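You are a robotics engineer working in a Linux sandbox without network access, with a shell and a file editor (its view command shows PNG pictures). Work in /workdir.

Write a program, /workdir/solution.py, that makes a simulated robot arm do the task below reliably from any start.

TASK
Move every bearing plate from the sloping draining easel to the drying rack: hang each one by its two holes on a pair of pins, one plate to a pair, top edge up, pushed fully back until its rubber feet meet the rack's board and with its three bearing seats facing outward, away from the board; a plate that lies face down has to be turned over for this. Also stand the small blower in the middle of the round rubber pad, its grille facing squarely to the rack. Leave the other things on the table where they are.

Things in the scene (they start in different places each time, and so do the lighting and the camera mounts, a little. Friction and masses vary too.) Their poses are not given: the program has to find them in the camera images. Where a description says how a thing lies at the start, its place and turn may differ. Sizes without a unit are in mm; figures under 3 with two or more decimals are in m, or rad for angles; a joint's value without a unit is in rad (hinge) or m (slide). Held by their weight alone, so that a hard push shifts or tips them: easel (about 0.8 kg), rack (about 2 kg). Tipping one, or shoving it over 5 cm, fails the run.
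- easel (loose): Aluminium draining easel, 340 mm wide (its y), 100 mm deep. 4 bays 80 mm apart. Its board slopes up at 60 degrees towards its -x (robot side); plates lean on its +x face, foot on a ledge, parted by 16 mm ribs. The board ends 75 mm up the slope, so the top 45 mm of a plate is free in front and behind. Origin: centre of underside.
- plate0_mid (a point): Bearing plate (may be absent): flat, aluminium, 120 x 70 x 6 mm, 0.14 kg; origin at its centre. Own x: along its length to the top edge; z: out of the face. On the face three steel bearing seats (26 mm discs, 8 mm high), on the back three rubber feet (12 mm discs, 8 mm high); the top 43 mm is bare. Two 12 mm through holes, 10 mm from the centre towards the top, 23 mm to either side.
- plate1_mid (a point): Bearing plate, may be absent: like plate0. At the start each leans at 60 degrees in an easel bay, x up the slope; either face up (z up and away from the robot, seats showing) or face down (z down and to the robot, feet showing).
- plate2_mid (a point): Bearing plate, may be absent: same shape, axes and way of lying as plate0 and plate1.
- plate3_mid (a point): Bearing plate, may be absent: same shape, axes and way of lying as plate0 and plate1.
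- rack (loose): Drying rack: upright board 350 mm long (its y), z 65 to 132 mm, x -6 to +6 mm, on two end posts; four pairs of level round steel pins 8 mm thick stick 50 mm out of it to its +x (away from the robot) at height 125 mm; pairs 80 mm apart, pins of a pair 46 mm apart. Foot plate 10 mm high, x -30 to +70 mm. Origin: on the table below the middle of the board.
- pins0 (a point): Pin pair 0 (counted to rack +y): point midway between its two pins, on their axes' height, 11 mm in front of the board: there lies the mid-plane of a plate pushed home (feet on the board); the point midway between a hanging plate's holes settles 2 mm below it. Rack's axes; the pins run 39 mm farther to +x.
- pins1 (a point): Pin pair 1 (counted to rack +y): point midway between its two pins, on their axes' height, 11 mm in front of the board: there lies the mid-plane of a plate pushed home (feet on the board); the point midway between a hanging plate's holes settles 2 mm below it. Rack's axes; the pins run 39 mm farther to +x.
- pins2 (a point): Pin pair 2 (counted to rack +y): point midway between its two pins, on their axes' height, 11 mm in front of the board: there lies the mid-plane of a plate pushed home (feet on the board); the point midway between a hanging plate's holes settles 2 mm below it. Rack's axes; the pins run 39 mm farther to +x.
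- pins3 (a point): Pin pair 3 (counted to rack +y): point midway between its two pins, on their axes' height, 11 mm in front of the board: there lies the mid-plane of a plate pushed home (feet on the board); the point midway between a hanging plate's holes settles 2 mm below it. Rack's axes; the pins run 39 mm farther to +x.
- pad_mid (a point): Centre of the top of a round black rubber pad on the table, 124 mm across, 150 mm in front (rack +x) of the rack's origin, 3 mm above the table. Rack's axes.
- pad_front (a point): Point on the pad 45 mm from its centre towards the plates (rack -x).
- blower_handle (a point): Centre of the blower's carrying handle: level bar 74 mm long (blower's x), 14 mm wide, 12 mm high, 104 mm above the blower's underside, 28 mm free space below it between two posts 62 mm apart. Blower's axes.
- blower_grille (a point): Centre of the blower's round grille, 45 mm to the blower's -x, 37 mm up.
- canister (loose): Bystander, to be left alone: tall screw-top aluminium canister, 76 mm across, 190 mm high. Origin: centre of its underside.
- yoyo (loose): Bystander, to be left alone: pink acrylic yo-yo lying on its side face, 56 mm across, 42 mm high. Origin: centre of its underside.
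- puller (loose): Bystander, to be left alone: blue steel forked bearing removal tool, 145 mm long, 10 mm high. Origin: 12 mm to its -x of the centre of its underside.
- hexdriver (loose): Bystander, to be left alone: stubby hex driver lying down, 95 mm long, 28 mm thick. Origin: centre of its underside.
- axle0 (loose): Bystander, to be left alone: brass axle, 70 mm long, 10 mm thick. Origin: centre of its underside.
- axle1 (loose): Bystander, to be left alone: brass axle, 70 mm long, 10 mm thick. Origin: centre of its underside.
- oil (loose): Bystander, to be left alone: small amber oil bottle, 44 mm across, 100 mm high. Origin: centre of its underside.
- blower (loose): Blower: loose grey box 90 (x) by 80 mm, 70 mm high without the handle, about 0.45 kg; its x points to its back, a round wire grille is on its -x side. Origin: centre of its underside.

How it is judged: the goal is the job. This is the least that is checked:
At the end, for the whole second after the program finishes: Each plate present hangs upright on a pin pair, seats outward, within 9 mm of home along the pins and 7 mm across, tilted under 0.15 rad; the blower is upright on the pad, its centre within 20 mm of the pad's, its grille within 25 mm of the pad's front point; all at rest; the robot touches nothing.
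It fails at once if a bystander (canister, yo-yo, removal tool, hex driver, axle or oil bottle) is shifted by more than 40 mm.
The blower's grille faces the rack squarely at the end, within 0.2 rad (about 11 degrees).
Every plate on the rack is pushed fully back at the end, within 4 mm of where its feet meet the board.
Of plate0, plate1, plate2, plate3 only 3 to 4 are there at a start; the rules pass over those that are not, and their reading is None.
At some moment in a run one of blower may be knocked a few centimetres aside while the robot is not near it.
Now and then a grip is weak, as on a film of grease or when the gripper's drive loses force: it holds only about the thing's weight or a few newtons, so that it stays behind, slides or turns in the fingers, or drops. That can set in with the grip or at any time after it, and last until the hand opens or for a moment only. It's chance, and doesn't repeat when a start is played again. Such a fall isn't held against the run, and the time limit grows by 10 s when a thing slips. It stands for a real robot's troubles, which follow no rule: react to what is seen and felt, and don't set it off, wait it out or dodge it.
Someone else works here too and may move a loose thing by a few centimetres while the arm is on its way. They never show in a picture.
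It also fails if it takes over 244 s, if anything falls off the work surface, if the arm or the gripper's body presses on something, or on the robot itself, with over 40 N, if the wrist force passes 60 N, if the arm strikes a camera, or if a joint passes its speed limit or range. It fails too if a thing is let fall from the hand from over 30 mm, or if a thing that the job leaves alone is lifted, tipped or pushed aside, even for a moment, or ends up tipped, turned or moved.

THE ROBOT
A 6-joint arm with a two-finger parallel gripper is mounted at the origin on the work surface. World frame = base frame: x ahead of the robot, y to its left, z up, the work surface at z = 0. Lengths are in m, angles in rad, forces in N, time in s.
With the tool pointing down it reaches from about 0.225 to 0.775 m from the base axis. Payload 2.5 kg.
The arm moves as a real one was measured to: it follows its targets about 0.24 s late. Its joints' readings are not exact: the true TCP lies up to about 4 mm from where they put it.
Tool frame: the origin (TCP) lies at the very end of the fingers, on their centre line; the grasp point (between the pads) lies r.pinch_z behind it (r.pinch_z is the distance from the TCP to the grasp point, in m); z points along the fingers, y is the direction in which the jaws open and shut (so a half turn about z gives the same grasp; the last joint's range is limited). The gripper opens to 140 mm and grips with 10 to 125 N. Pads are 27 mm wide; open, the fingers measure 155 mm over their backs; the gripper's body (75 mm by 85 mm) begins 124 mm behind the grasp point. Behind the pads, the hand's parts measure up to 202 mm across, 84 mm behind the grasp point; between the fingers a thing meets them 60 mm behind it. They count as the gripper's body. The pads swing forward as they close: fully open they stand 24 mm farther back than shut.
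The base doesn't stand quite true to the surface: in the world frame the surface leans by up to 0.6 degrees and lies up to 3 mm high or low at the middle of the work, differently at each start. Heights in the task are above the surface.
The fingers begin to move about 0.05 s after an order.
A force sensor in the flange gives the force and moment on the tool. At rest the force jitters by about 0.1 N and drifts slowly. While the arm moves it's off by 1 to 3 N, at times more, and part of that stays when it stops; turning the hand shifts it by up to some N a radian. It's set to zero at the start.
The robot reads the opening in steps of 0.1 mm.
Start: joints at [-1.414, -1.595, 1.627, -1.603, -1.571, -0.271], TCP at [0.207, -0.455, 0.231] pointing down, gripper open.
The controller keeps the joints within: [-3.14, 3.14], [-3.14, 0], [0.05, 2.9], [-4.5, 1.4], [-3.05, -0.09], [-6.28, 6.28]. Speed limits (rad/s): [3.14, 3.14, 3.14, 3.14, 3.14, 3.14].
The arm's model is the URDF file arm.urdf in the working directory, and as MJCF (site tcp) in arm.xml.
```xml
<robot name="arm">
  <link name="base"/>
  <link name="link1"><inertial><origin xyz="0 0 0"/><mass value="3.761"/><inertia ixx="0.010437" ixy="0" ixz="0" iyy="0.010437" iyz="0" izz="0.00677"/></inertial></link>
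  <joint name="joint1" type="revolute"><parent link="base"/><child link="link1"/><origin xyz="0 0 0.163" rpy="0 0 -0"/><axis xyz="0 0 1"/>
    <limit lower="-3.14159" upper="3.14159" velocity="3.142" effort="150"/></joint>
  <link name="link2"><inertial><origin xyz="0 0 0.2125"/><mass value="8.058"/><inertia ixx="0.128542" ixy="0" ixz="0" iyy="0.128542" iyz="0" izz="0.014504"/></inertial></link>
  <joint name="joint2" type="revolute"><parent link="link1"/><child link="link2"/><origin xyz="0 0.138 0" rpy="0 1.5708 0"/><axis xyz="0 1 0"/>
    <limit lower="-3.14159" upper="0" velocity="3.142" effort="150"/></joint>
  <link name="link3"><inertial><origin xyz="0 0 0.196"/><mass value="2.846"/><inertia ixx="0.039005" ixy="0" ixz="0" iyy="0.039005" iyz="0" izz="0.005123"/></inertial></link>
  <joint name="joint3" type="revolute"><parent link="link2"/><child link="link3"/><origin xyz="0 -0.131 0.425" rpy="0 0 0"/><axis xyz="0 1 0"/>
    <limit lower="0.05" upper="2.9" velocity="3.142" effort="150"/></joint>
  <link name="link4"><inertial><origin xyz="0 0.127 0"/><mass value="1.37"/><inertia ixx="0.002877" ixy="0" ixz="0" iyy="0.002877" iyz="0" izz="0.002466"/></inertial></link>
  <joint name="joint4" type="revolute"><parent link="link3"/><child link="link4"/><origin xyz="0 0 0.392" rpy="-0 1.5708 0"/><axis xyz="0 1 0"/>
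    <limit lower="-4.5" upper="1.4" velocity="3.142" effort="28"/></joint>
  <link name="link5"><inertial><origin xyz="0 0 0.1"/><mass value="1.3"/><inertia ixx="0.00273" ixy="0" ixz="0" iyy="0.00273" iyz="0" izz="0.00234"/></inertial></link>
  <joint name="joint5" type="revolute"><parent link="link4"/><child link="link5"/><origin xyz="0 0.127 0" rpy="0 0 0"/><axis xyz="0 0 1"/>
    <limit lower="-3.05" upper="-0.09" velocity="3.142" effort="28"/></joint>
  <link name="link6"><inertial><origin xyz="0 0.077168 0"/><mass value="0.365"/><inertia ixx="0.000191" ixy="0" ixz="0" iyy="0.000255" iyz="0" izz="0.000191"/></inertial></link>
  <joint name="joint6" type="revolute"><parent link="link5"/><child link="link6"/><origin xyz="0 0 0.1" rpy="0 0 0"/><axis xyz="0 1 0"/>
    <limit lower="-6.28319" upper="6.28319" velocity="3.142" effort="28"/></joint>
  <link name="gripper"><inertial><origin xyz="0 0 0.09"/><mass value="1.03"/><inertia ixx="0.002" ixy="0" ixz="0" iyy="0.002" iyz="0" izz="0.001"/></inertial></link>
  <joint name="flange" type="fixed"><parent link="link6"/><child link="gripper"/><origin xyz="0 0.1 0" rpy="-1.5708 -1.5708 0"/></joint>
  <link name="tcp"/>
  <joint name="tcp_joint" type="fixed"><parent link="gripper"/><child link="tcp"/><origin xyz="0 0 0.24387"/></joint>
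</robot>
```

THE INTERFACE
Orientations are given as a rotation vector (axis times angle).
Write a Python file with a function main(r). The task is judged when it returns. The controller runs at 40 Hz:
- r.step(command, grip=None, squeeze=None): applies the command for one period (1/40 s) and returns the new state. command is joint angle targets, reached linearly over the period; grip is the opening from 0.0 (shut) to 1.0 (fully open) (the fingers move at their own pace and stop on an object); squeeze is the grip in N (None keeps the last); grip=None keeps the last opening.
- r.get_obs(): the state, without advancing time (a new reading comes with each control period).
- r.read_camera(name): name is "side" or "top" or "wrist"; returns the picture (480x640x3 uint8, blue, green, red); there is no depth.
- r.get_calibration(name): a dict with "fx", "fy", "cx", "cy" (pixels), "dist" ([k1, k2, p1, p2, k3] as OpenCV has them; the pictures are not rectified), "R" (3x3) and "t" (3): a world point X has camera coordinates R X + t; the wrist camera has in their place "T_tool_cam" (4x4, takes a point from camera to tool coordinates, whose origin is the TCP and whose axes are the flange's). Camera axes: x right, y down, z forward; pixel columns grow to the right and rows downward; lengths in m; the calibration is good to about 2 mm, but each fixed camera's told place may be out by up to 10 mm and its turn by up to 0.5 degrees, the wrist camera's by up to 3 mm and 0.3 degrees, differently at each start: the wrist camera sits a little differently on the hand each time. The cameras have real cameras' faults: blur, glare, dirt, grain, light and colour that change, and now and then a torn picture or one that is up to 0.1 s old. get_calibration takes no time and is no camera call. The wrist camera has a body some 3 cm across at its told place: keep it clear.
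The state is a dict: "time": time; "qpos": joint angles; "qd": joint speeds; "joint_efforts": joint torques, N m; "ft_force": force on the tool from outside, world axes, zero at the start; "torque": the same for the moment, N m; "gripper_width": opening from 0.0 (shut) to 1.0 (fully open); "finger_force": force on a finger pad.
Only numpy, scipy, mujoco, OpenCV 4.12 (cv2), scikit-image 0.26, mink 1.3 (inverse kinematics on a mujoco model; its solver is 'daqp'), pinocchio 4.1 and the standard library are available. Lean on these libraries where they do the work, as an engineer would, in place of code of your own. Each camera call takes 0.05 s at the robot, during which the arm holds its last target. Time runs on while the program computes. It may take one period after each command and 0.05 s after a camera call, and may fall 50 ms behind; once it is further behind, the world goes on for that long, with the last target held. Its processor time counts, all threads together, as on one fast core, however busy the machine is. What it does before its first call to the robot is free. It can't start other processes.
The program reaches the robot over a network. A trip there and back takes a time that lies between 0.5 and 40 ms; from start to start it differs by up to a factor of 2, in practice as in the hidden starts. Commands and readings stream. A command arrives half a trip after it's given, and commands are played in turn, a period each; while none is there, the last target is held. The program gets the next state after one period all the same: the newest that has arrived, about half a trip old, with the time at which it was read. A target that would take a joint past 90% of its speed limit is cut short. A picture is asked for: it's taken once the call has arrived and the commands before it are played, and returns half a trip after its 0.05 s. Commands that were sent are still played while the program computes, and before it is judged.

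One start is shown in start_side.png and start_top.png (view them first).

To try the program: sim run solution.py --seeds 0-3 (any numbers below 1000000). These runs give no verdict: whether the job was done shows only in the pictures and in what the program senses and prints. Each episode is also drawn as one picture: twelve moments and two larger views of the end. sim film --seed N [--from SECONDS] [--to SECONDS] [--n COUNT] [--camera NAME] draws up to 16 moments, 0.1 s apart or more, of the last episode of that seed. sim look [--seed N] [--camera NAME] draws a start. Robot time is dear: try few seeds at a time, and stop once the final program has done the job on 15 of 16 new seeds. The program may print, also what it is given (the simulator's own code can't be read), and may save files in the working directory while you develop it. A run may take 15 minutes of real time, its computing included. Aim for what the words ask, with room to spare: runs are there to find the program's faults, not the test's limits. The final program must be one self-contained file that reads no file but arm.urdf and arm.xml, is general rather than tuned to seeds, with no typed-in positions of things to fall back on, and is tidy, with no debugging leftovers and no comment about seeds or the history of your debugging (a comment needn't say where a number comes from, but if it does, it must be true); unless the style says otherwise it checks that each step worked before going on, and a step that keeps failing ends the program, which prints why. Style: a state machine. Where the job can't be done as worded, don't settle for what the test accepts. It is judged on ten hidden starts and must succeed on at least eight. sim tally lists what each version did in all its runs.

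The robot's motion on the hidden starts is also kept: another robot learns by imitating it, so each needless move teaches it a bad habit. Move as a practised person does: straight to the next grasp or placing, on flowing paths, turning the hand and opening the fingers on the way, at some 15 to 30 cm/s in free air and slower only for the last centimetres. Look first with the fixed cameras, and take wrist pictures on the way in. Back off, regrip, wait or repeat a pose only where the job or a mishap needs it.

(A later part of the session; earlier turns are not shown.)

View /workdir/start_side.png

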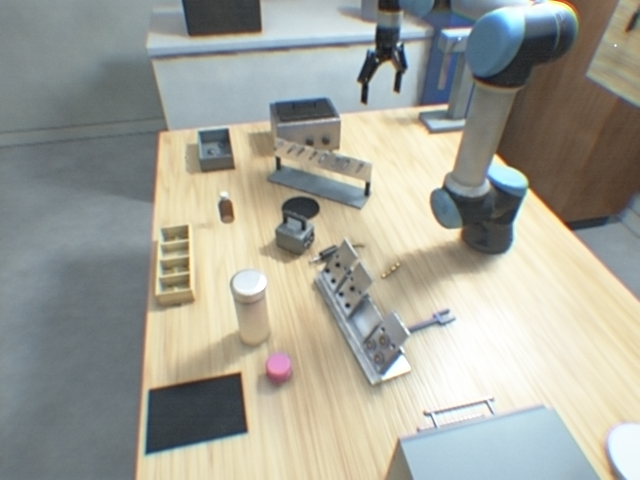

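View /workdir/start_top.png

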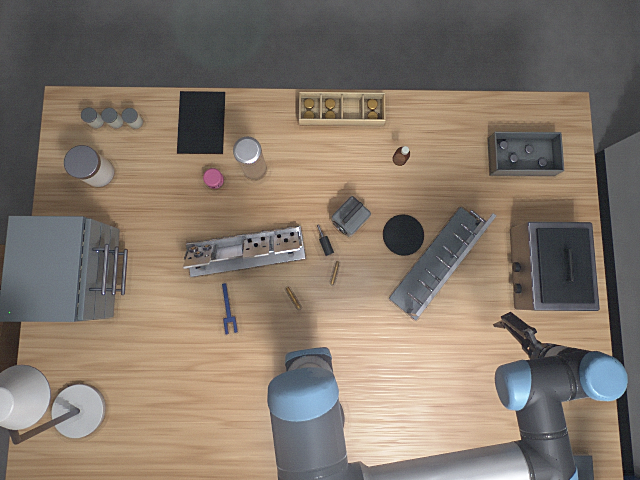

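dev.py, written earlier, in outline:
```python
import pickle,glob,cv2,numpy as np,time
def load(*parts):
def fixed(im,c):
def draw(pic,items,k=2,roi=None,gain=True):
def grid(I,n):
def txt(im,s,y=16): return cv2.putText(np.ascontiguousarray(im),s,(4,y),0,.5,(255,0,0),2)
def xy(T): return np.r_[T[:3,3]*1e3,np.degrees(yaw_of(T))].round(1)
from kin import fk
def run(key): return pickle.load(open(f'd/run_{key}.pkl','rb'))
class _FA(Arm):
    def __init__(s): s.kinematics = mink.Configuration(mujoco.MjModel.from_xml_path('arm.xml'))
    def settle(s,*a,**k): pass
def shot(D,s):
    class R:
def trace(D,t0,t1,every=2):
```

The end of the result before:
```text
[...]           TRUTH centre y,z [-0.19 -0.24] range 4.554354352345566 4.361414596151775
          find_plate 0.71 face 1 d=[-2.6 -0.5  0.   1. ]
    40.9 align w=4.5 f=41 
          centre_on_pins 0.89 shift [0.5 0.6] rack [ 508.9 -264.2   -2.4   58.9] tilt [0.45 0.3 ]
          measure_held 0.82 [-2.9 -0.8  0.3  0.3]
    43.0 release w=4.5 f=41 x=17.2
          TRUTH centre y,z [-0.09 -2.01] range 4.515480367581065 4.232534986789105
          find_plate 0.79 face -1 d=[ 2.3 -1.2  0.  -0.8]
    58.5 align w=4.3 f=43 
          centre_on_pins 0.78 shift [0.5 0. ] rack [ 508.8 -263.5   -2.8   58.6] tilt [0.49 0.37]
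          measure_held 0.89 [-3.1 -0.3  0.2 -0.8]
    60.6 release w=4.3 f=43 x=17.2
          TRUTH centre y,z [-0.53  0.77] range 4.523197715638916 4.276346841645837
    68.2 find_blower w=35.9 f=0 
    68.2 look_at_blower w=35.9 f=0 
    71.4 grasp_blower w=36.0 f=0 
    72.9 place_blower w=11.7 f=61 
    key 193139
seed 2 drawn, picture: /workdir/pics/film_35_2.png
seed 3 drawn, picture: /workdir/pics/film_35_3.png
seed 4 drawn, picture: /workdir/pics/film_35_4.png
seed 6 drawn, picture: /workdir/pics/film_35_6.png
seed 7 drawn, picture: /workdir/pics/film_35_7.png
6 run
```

```bash
cd /workdir; cat > t.py <<'E'
from dev import *
I=[]
for key in (640839,674651,375724,694700,193139):
    D=run(key)
    for t,rack,held,pair,c in D['truth']:
        s=[s for s in D['shots'] if s['state']=='align' and s['obs']['time']<t][-1]
        p=shot(D,s); v=_fa.hand_view(p)
        true=held@frame(-c[1],0,0)
        I.append(txt(np.vstack([draw(v,[(edge_on_model,true)],6,r) for r in ((280,192,330,268),(280,350,330,390))]),'%.1f'%(c[1]*1e3)))
cv2.imwrite('m0.png',grid(I[:12],6));cv2.imwrite('m1.png',grid(I[12:],6))
D=run(289813); p=shot(D,D['shots'][1]); pad,rack,easel=find_fixtures(p); print(pad.score,rack.score,easel.score)
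cv2.imwrite('m2.png',draw(p,[(pad_model,pad.pose),(rack_model(),rack.pose),(easel_model,easel.pose)],2))
E
python t.py
```

View /workdir/m0.png

View /workdir/m1.png

View /workdir/m2.png

```text
Traceback (most recent call last):
  File "/workdir/t.py", line 7, in <module>
    p=shot(D,s); v=_fa.hand_view(p)
                   ^^^
NameError: name '_fa' is not defined
```

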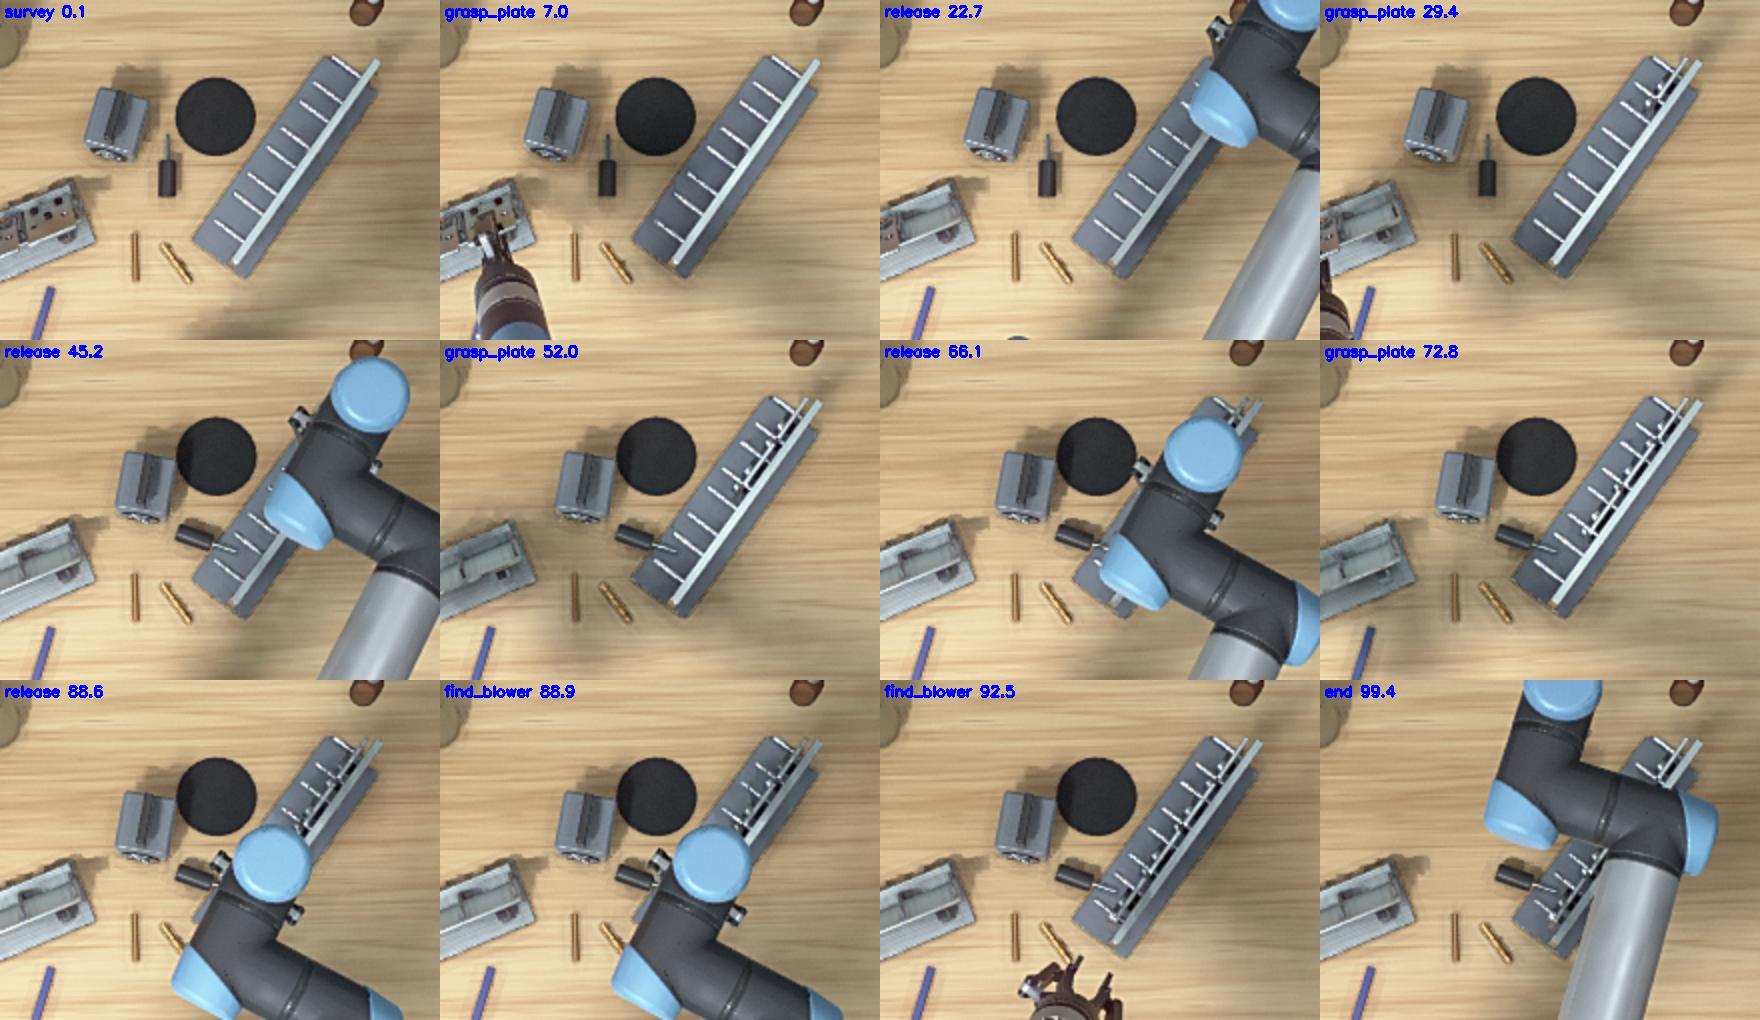

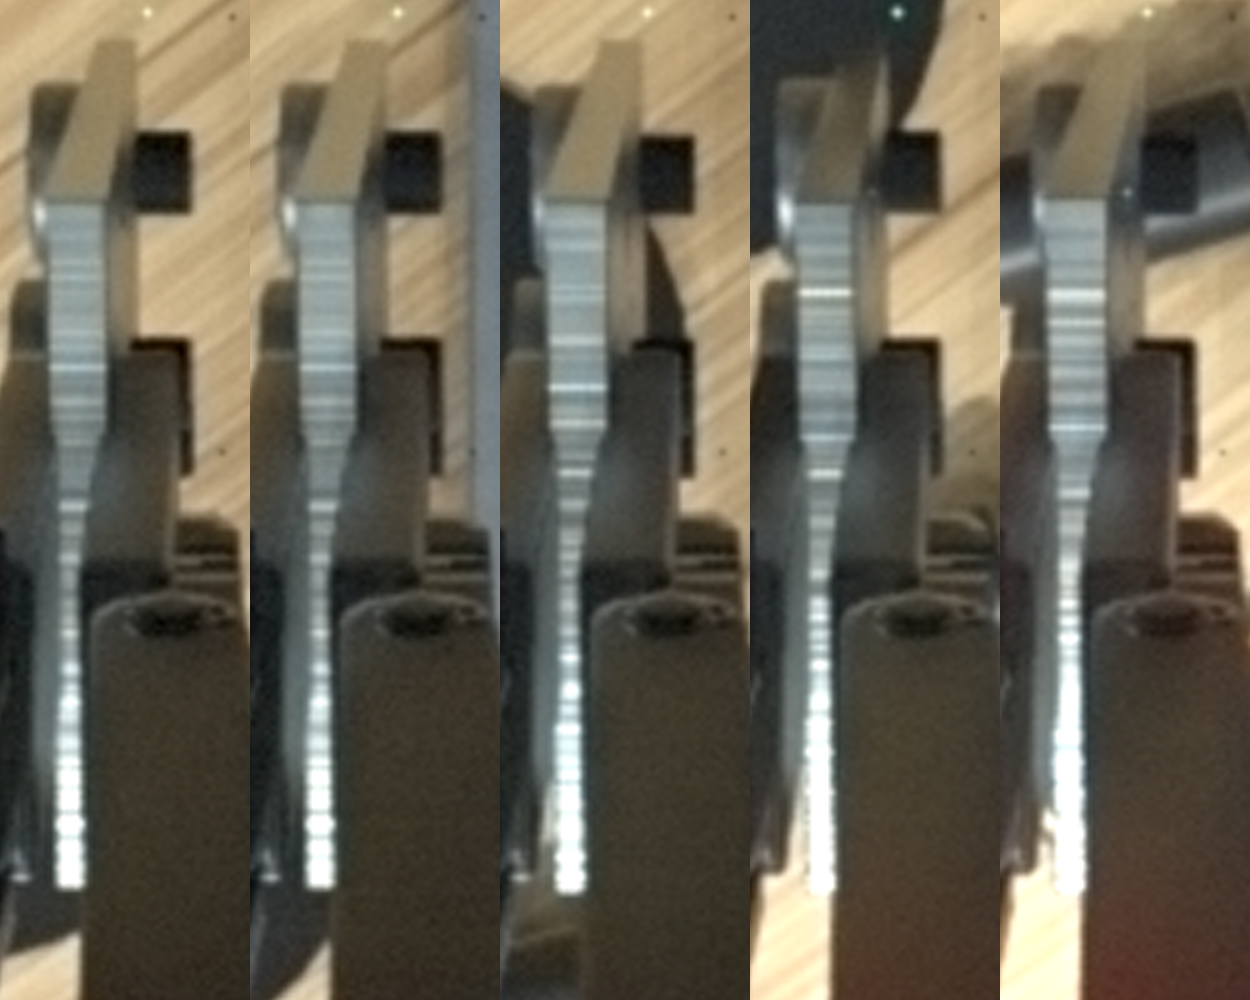

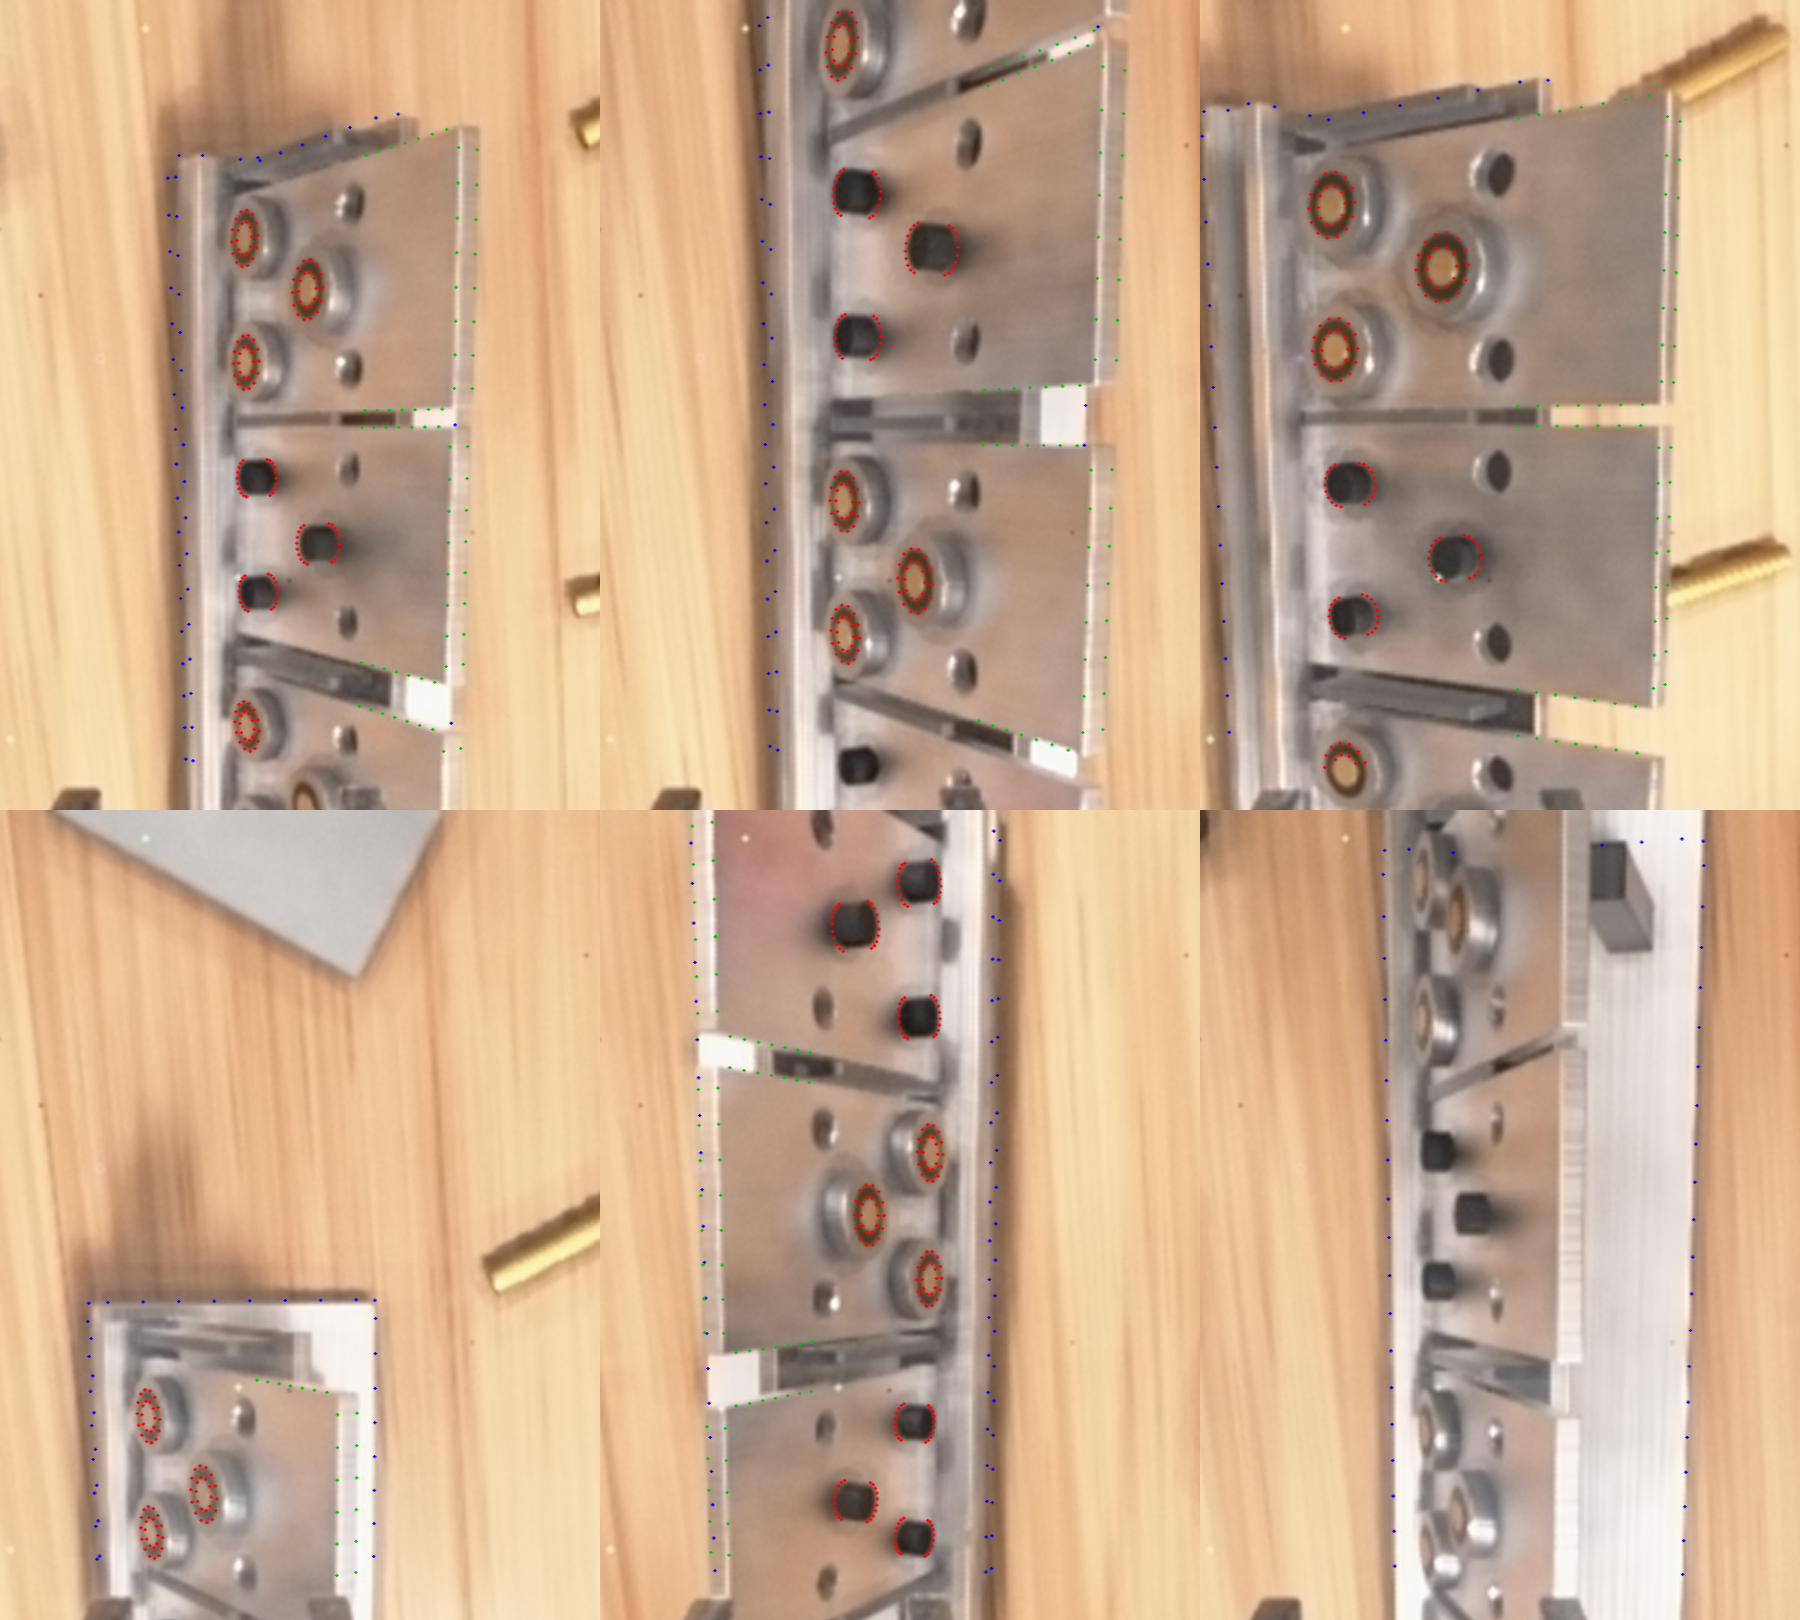

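```bash
cd /workdir; echo "fa=_fa" >> dev.py; sed -i 's/_fa\./fa./' t.py; python t.py && python -c "
import cv2,numpy as np
a,b=cv2.imread('m0.png'),cv2.imread('m1.png'); cv2.imwrite('m0.png',np.vstack([a,b[:696]]))"
```

View /workdir/m0.png

View /workdir/m2.png

```text
0.9760038256645203 0.8977769017219543 0.716842770576477
```

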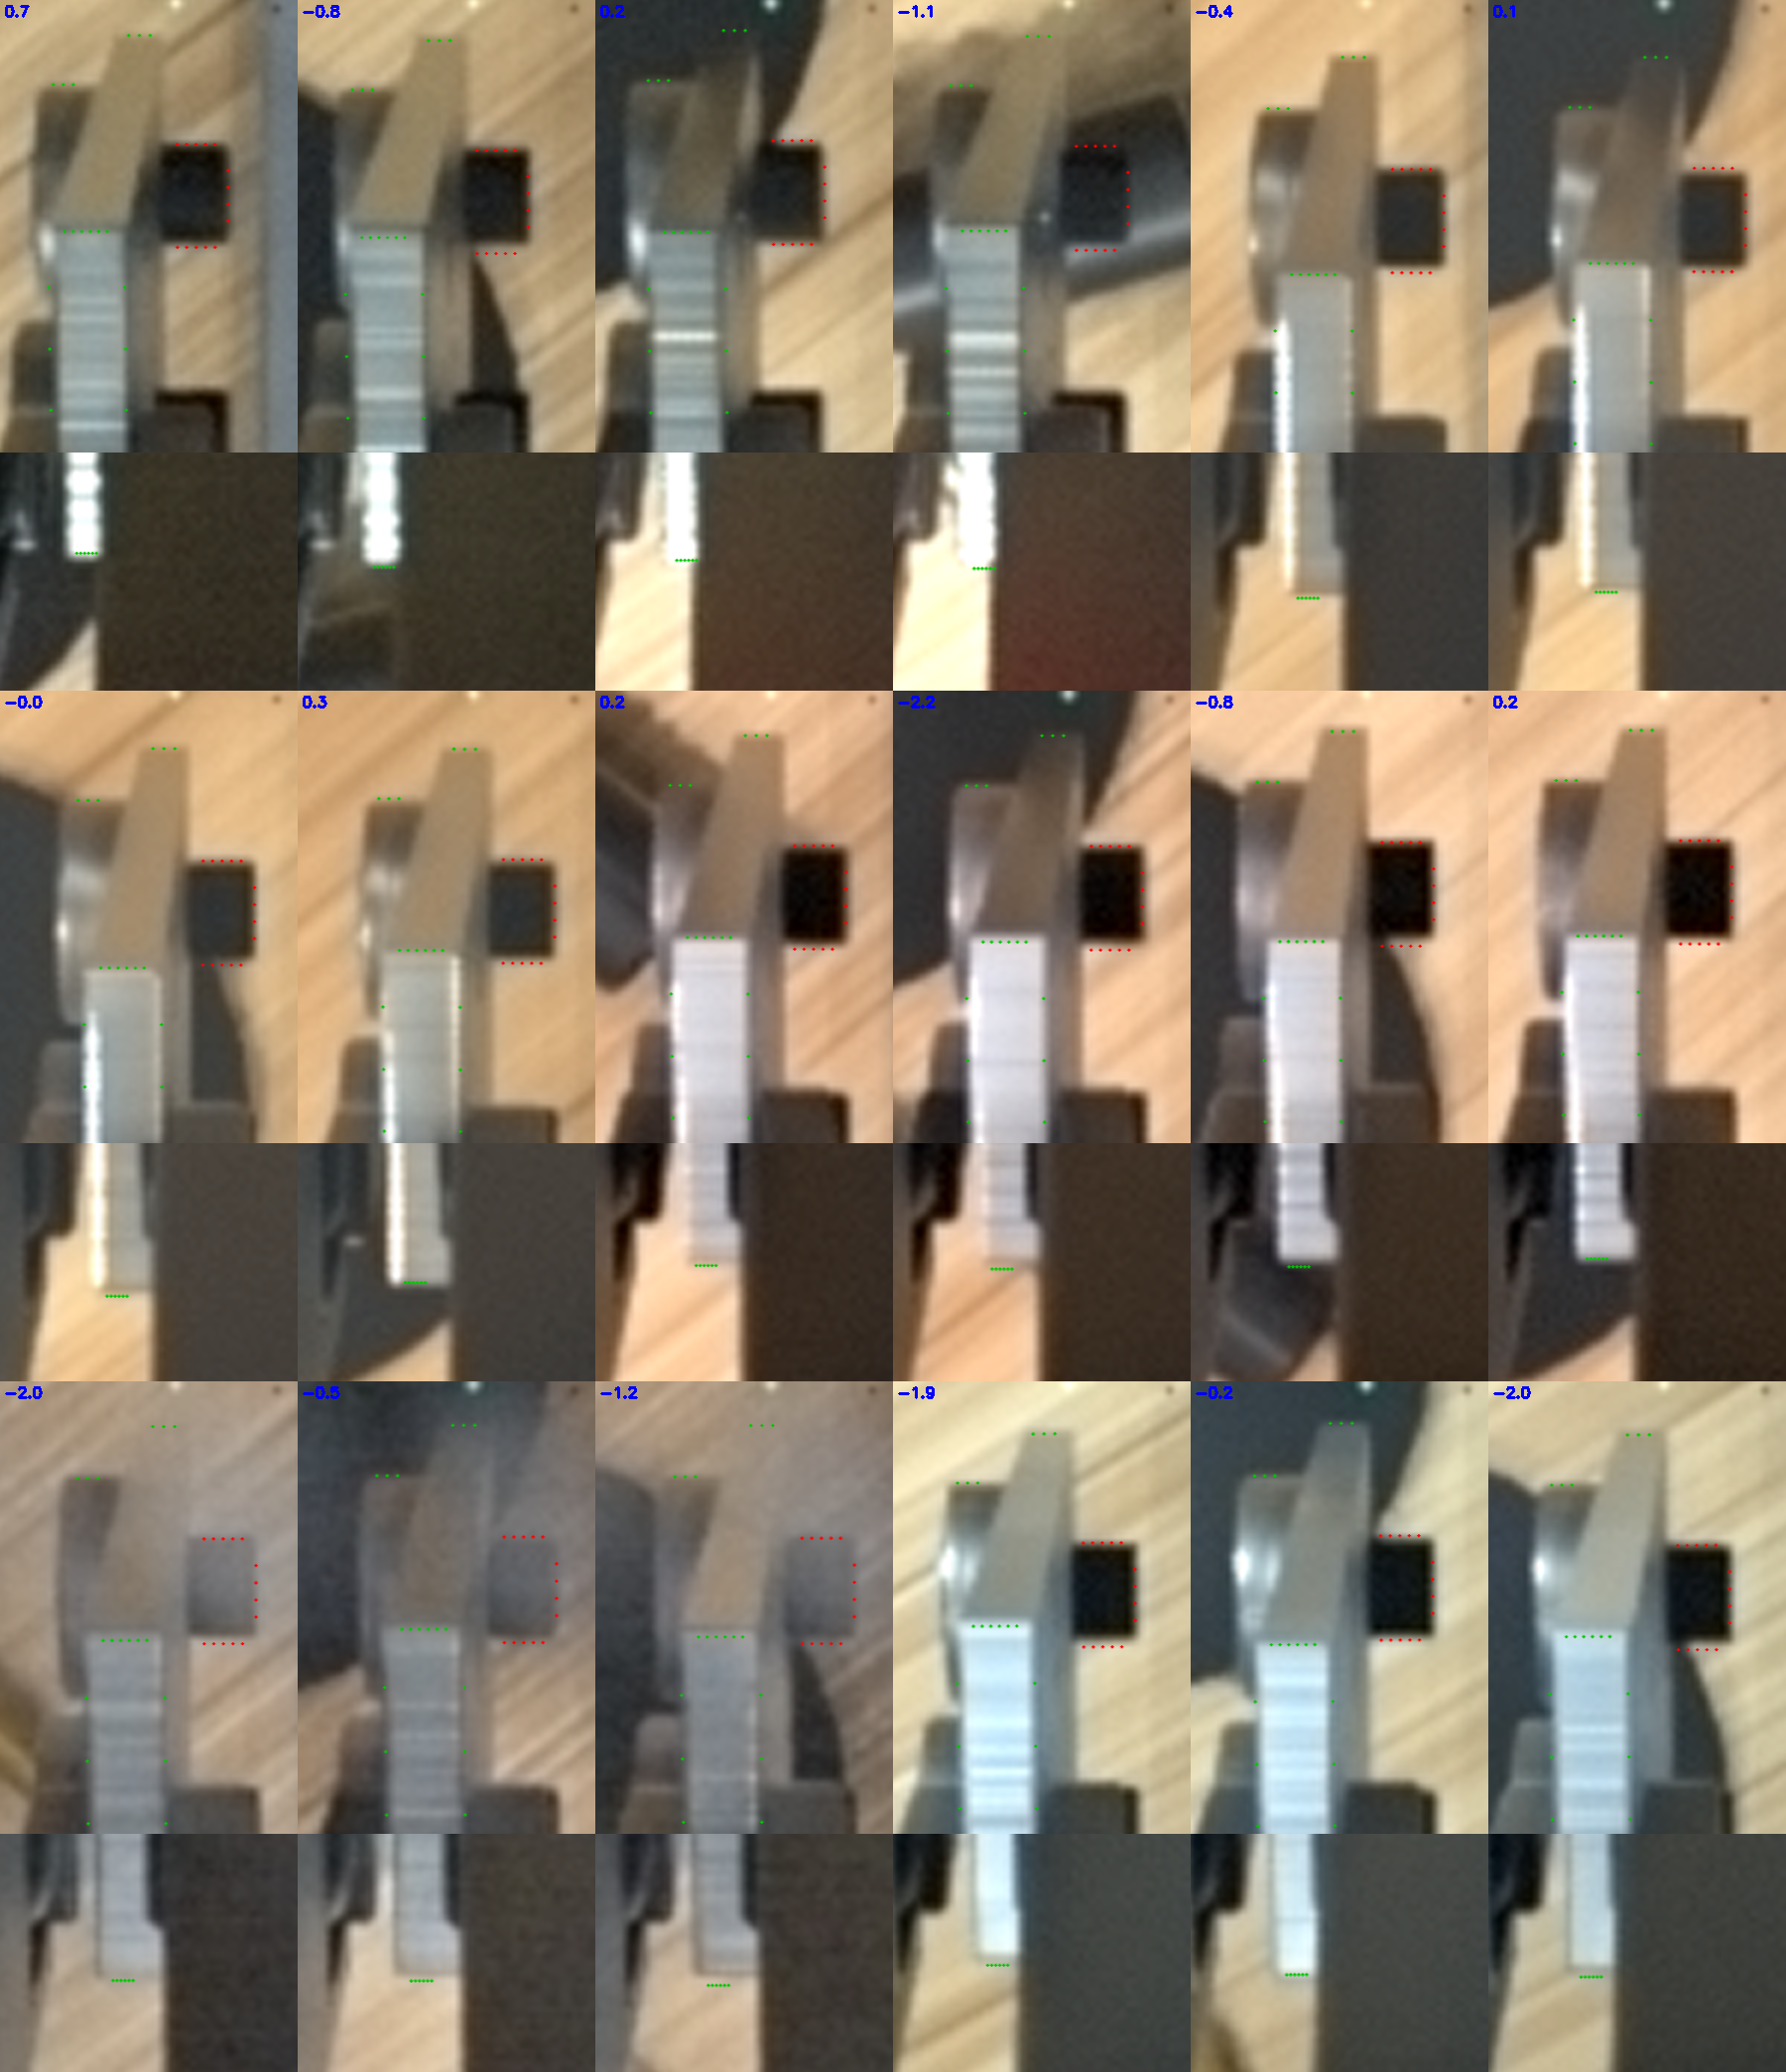

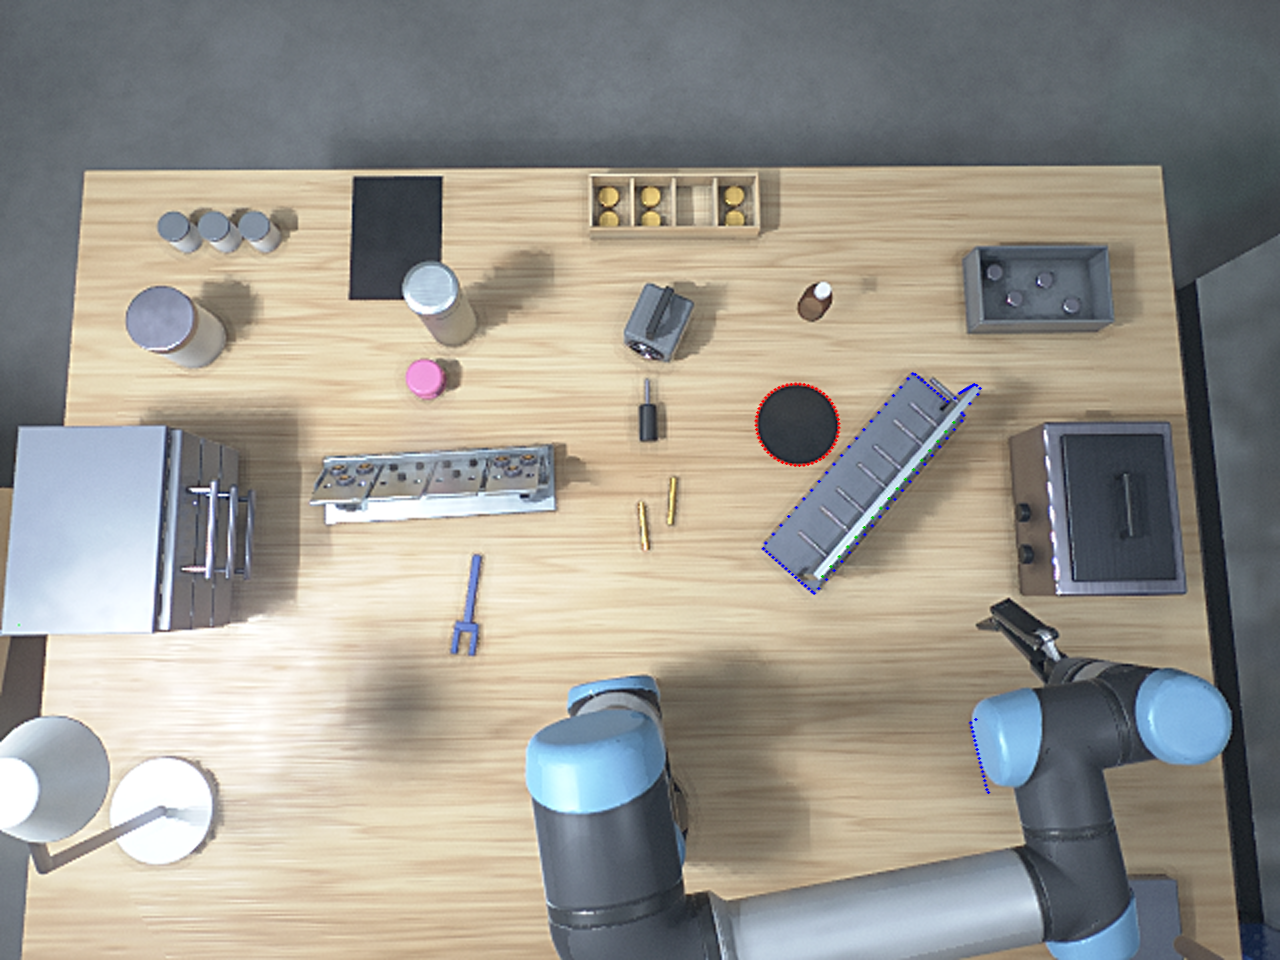

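```bash
cd /workdir; cat > t.py <<'E'
from dev import *
import itertools
S=[]
for key in (640839,674651,375724,694700,193139):
    D=run(key)
    for t,rack,held,pair,c in D['truth']:
        s=[s for s in D['shots'] if s['state']=='align' and s['obs']['time']<t][-1]
        p=shot(D,s); S.append((fa.hand_view(p),held,c,key))
def mk(near,far,rf,seat,bottom):
    def m(eye):
        s=np.sign(eye[1]); x,y=-.038,s*.019; P=[]
        for k in near: P.append(line((.06,s*.035,-.0018),(.06,s*.035,.0018),s*Y,k,6//len(near)))
        for k in far: P.append(line((.06,-s*.035,0.0003),(.06,-s*.035,.0018),-s*Y,k,6//len(far)))
        if bottom: P.append(line((-.06,s*.035,-.002),(-.06,s*.035,.002),s*Y,ANY,3))
        P+=[line((0.060, s * 0.018, z), (0.060, s * 0.033, z), np.sign(z) * Z, ANY, 3) for z in (0.003, -0.003)]
        P.append(flanks((x, y, -0.0045), (x, y, -0.010), rf, eye, DARK, 5)); P.append(line((x, y - 0.004, -0.011), (x, y + 0.004, -0.011), -Z, DARK, 4))
        if seat: e=flanks((x, y, 0.0065), (x, y, 0.010), 0.013, eye, ANY, 3); P.append(pick(e,e.outward[:,1]*s>0))
        return join(*P)
    return m
res=[]
for near,far,rf,seat,bottom,st in itertools.product(([ANY],[GREY],[ANY,GREY]),([ANY],[GREY],[ANY,GREY]),(.006,.0055),(0,1),(0,1),(.002,.01)):
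    m=mk(near,far,rf,seat,bottom); E=[]
    for v,held,c,key in S:
        f=v.refine(m,held,(.005,.005,.001,0,.005,st),(2,1.5,1.5),prior=HELD@frame(-.0025))
        true=apply(held,HOLES*X)+np.array([c[0],0,c[1]]); E.append((apply(f.pose,HOLES*X)-true)[[0,2]]*1e3)
    E=np.array(E); res.append((E[:,1].std(),near,far,rf,seat,bottom,st,E.mean(0),E.std(0),E[:,1].round(1)))
res.sort(key=lambda r:r[0])
for r in res[:14]+res[-3:]: print(*r[1:])
E
python t.py
```

```text
[2] [2, 1] 0.0055 0 1 0.01 [0.191  0.3256] [0.3119 0.8538] [-1.1  0.5 -0.6  0.6  0.4  0.  -0.2 -0.4 -0.2  1.6  0.5 -0.3  0.7  1.3  1.2  1.5 -0.1  1.9 -1. ]
[2] [2, 1] 0.0055 1 1 0.01 [0.1494 0.3886] [0.3183 0.8798] [-1.   0.6 -0.6  0.6  0.5  0.  -0.1 -0.3 -0.2  1.6  0.6 -0.3  0.7  1.1  1.8  1.7 -0.2  1.9 -0.9]
[1] [2] 0.006 0 0 0.01 [ 0.5114 -0.3249] [0.4356 0.8951] [-2.1 -0.5 -1.4 -0.2  0.2 -0.6 -0.2 -0.6 -0.6  1.2  0.4 -0.8  1.3 -0.4  0.7 -0.1 -1.   0.4 -2. ]
[2] [2, 1] 0.006 0 0 0.002 [0.0419 0.5103] [0.4341 0.8956] [-1.   0.8 -0.3  0.4  0.4 -0.3 -0.2 -0.7  0.1  1.8  0.6 -0.1  0.7  2.7  1.4  1.2  0.5  1.6  0.1]
[2] [2, 1] 0.0055 1 0 0.01 [0.1509 0.3918] [0.3189 0.9017] [-1.1  0.5 -0.6  0.7  0.4  0.  -0.1 -0.3 -0.3  1.6  0.6 -0.3  0.7  1.2  1.8  1.8 -0.2  1.9 -0.9]
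[2] [2] 0.006 0 0 0.002 [0.0227 0.6049] [0.4587 0.9033] [-0.8  0.8  0.   0.8  0.3 -0.3 -0.1 -0.7  0.1  2.5  0.8 -0.1  2.   0.4  1.1  1.6  1.1  1.9  0.1]
[2, 1] [2] 0.006 0 0 0.01 [0.1542 0.443 ] [0.3555 0.9159] [-0.9  0.6  0.1  0.5  0.4 -0.4 -0.1 -0.5 -0.1  1.9  0.6 -0.3  1.9  0.3  0.9  1.7  0.6  2.2 -0.9]
[2] [2] 0.006 0 1 0.01 [0.1162 0.5764] [0.3341 0.9164] [-0.7  0.6  0.1  0.6  0.6 -0.1  0.  -0.3  0.   2.4  0.9 -0.2  2.1  0.4  1.1  1.8  0.4  2.1 -0.8]
[2] [2, 1] 0.0055 0 0 0.01 [0.1907 0.3429] [0.3236 0.9182] [-1.2  0.4 -0.6  0.6  0.3  0.1 -0.2 -0.4 -0.3  1.6  0.4 -0.4  0.8  1.9  1.2  1.5 -0.1  2.  -1. ]
[2, 1] [2] 0.006 0 1 0.01 [0.1956 0.4013] [0.3231 0.9232] [-0.9  0.3  0.1  0.4  0.4 -0.2 -0.1 -0.4 -0.2  2.   0.7 -0.4  1.9  0.3  0.9  1.8  0.2  2.  -1.1]
[2, 1] [2, 1] 0.0055 1 1 0.01 [0.2269 0.2155] [0.3204 0.9254] [-1.3  0.3 -0.7  0.4  0.3 -0.1 -0.2 -0.5 -0.4  1.3  0.4 -0.6  0.5  1.1  1.6  1.7 -0.2  1.8 -1.3]
[2] [2] 0.006 0 0 0.01 [0.0686 0.6241] [0.3661 0.928 ] [-0.8  0.9  0.1  0.7  0.6 -0.2  0.  -0.4  0.1  2.3  0.9 -0.1  2.2  0.4  1.1  1.7  0.7  2.3 -0.7]
[2, 1] [2, 1] 0.0055 0 1 0.01 [0.2822 0.1233] [0.3259 0.9417] [-1.7  0.2 -0.7  0.4  0.2 -0.1 -0.3 -0.5 -0.4  1.3  0.3 -0.7  0.4  1.4  1.   1.5 -0.2  1.8 -1.5]
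[2] [2, 1] 0.006 0 0 0.01 [0.0749 0.5844] [0.3514 0.9458] [-1.   0.8 -0.2  0.3  0.6 -0.1  0.1 -0.3  0.1  1.6  0.7 -0.1  1.2  2.7  1.8  1.4  0.2  2.  -0.6]
[1] [1] 0.006 0 0 0.01 [0.4268 0.1427] [0.678  2.6216] [-2.9 -3.3 -2.3 -1.5  4.2  2.6 -3.3  1.8  2.4  0.1 -0.8  3.5 -0.5  2.   3.4 -2.6 -2.4 -1.8  3.9]
[2] [1] 0.006 1 0 0.002 [ 0.1933 -0.1677] [0.6224 2.8189] [-1.4 -1.7 -1.  -0.2 -3.1  3.  -3.2  4.7  3.2  1.2 -0.8 -1.5  0.3  2.9  4.  -0.9 -1.2 -0.2 -7.3]
[2] [1] 0.006 1 1 0.002 [ 0.2285 -0.258 ] [0.611  2.8679] [-1.5 -1.9 -1.  -0.3 -3.   3.  -3.2  4.4  3.   1.2 -0.8 -2.3  0.3  2.9  4.  -0.2 -2.1  0.2 -7.6]
```

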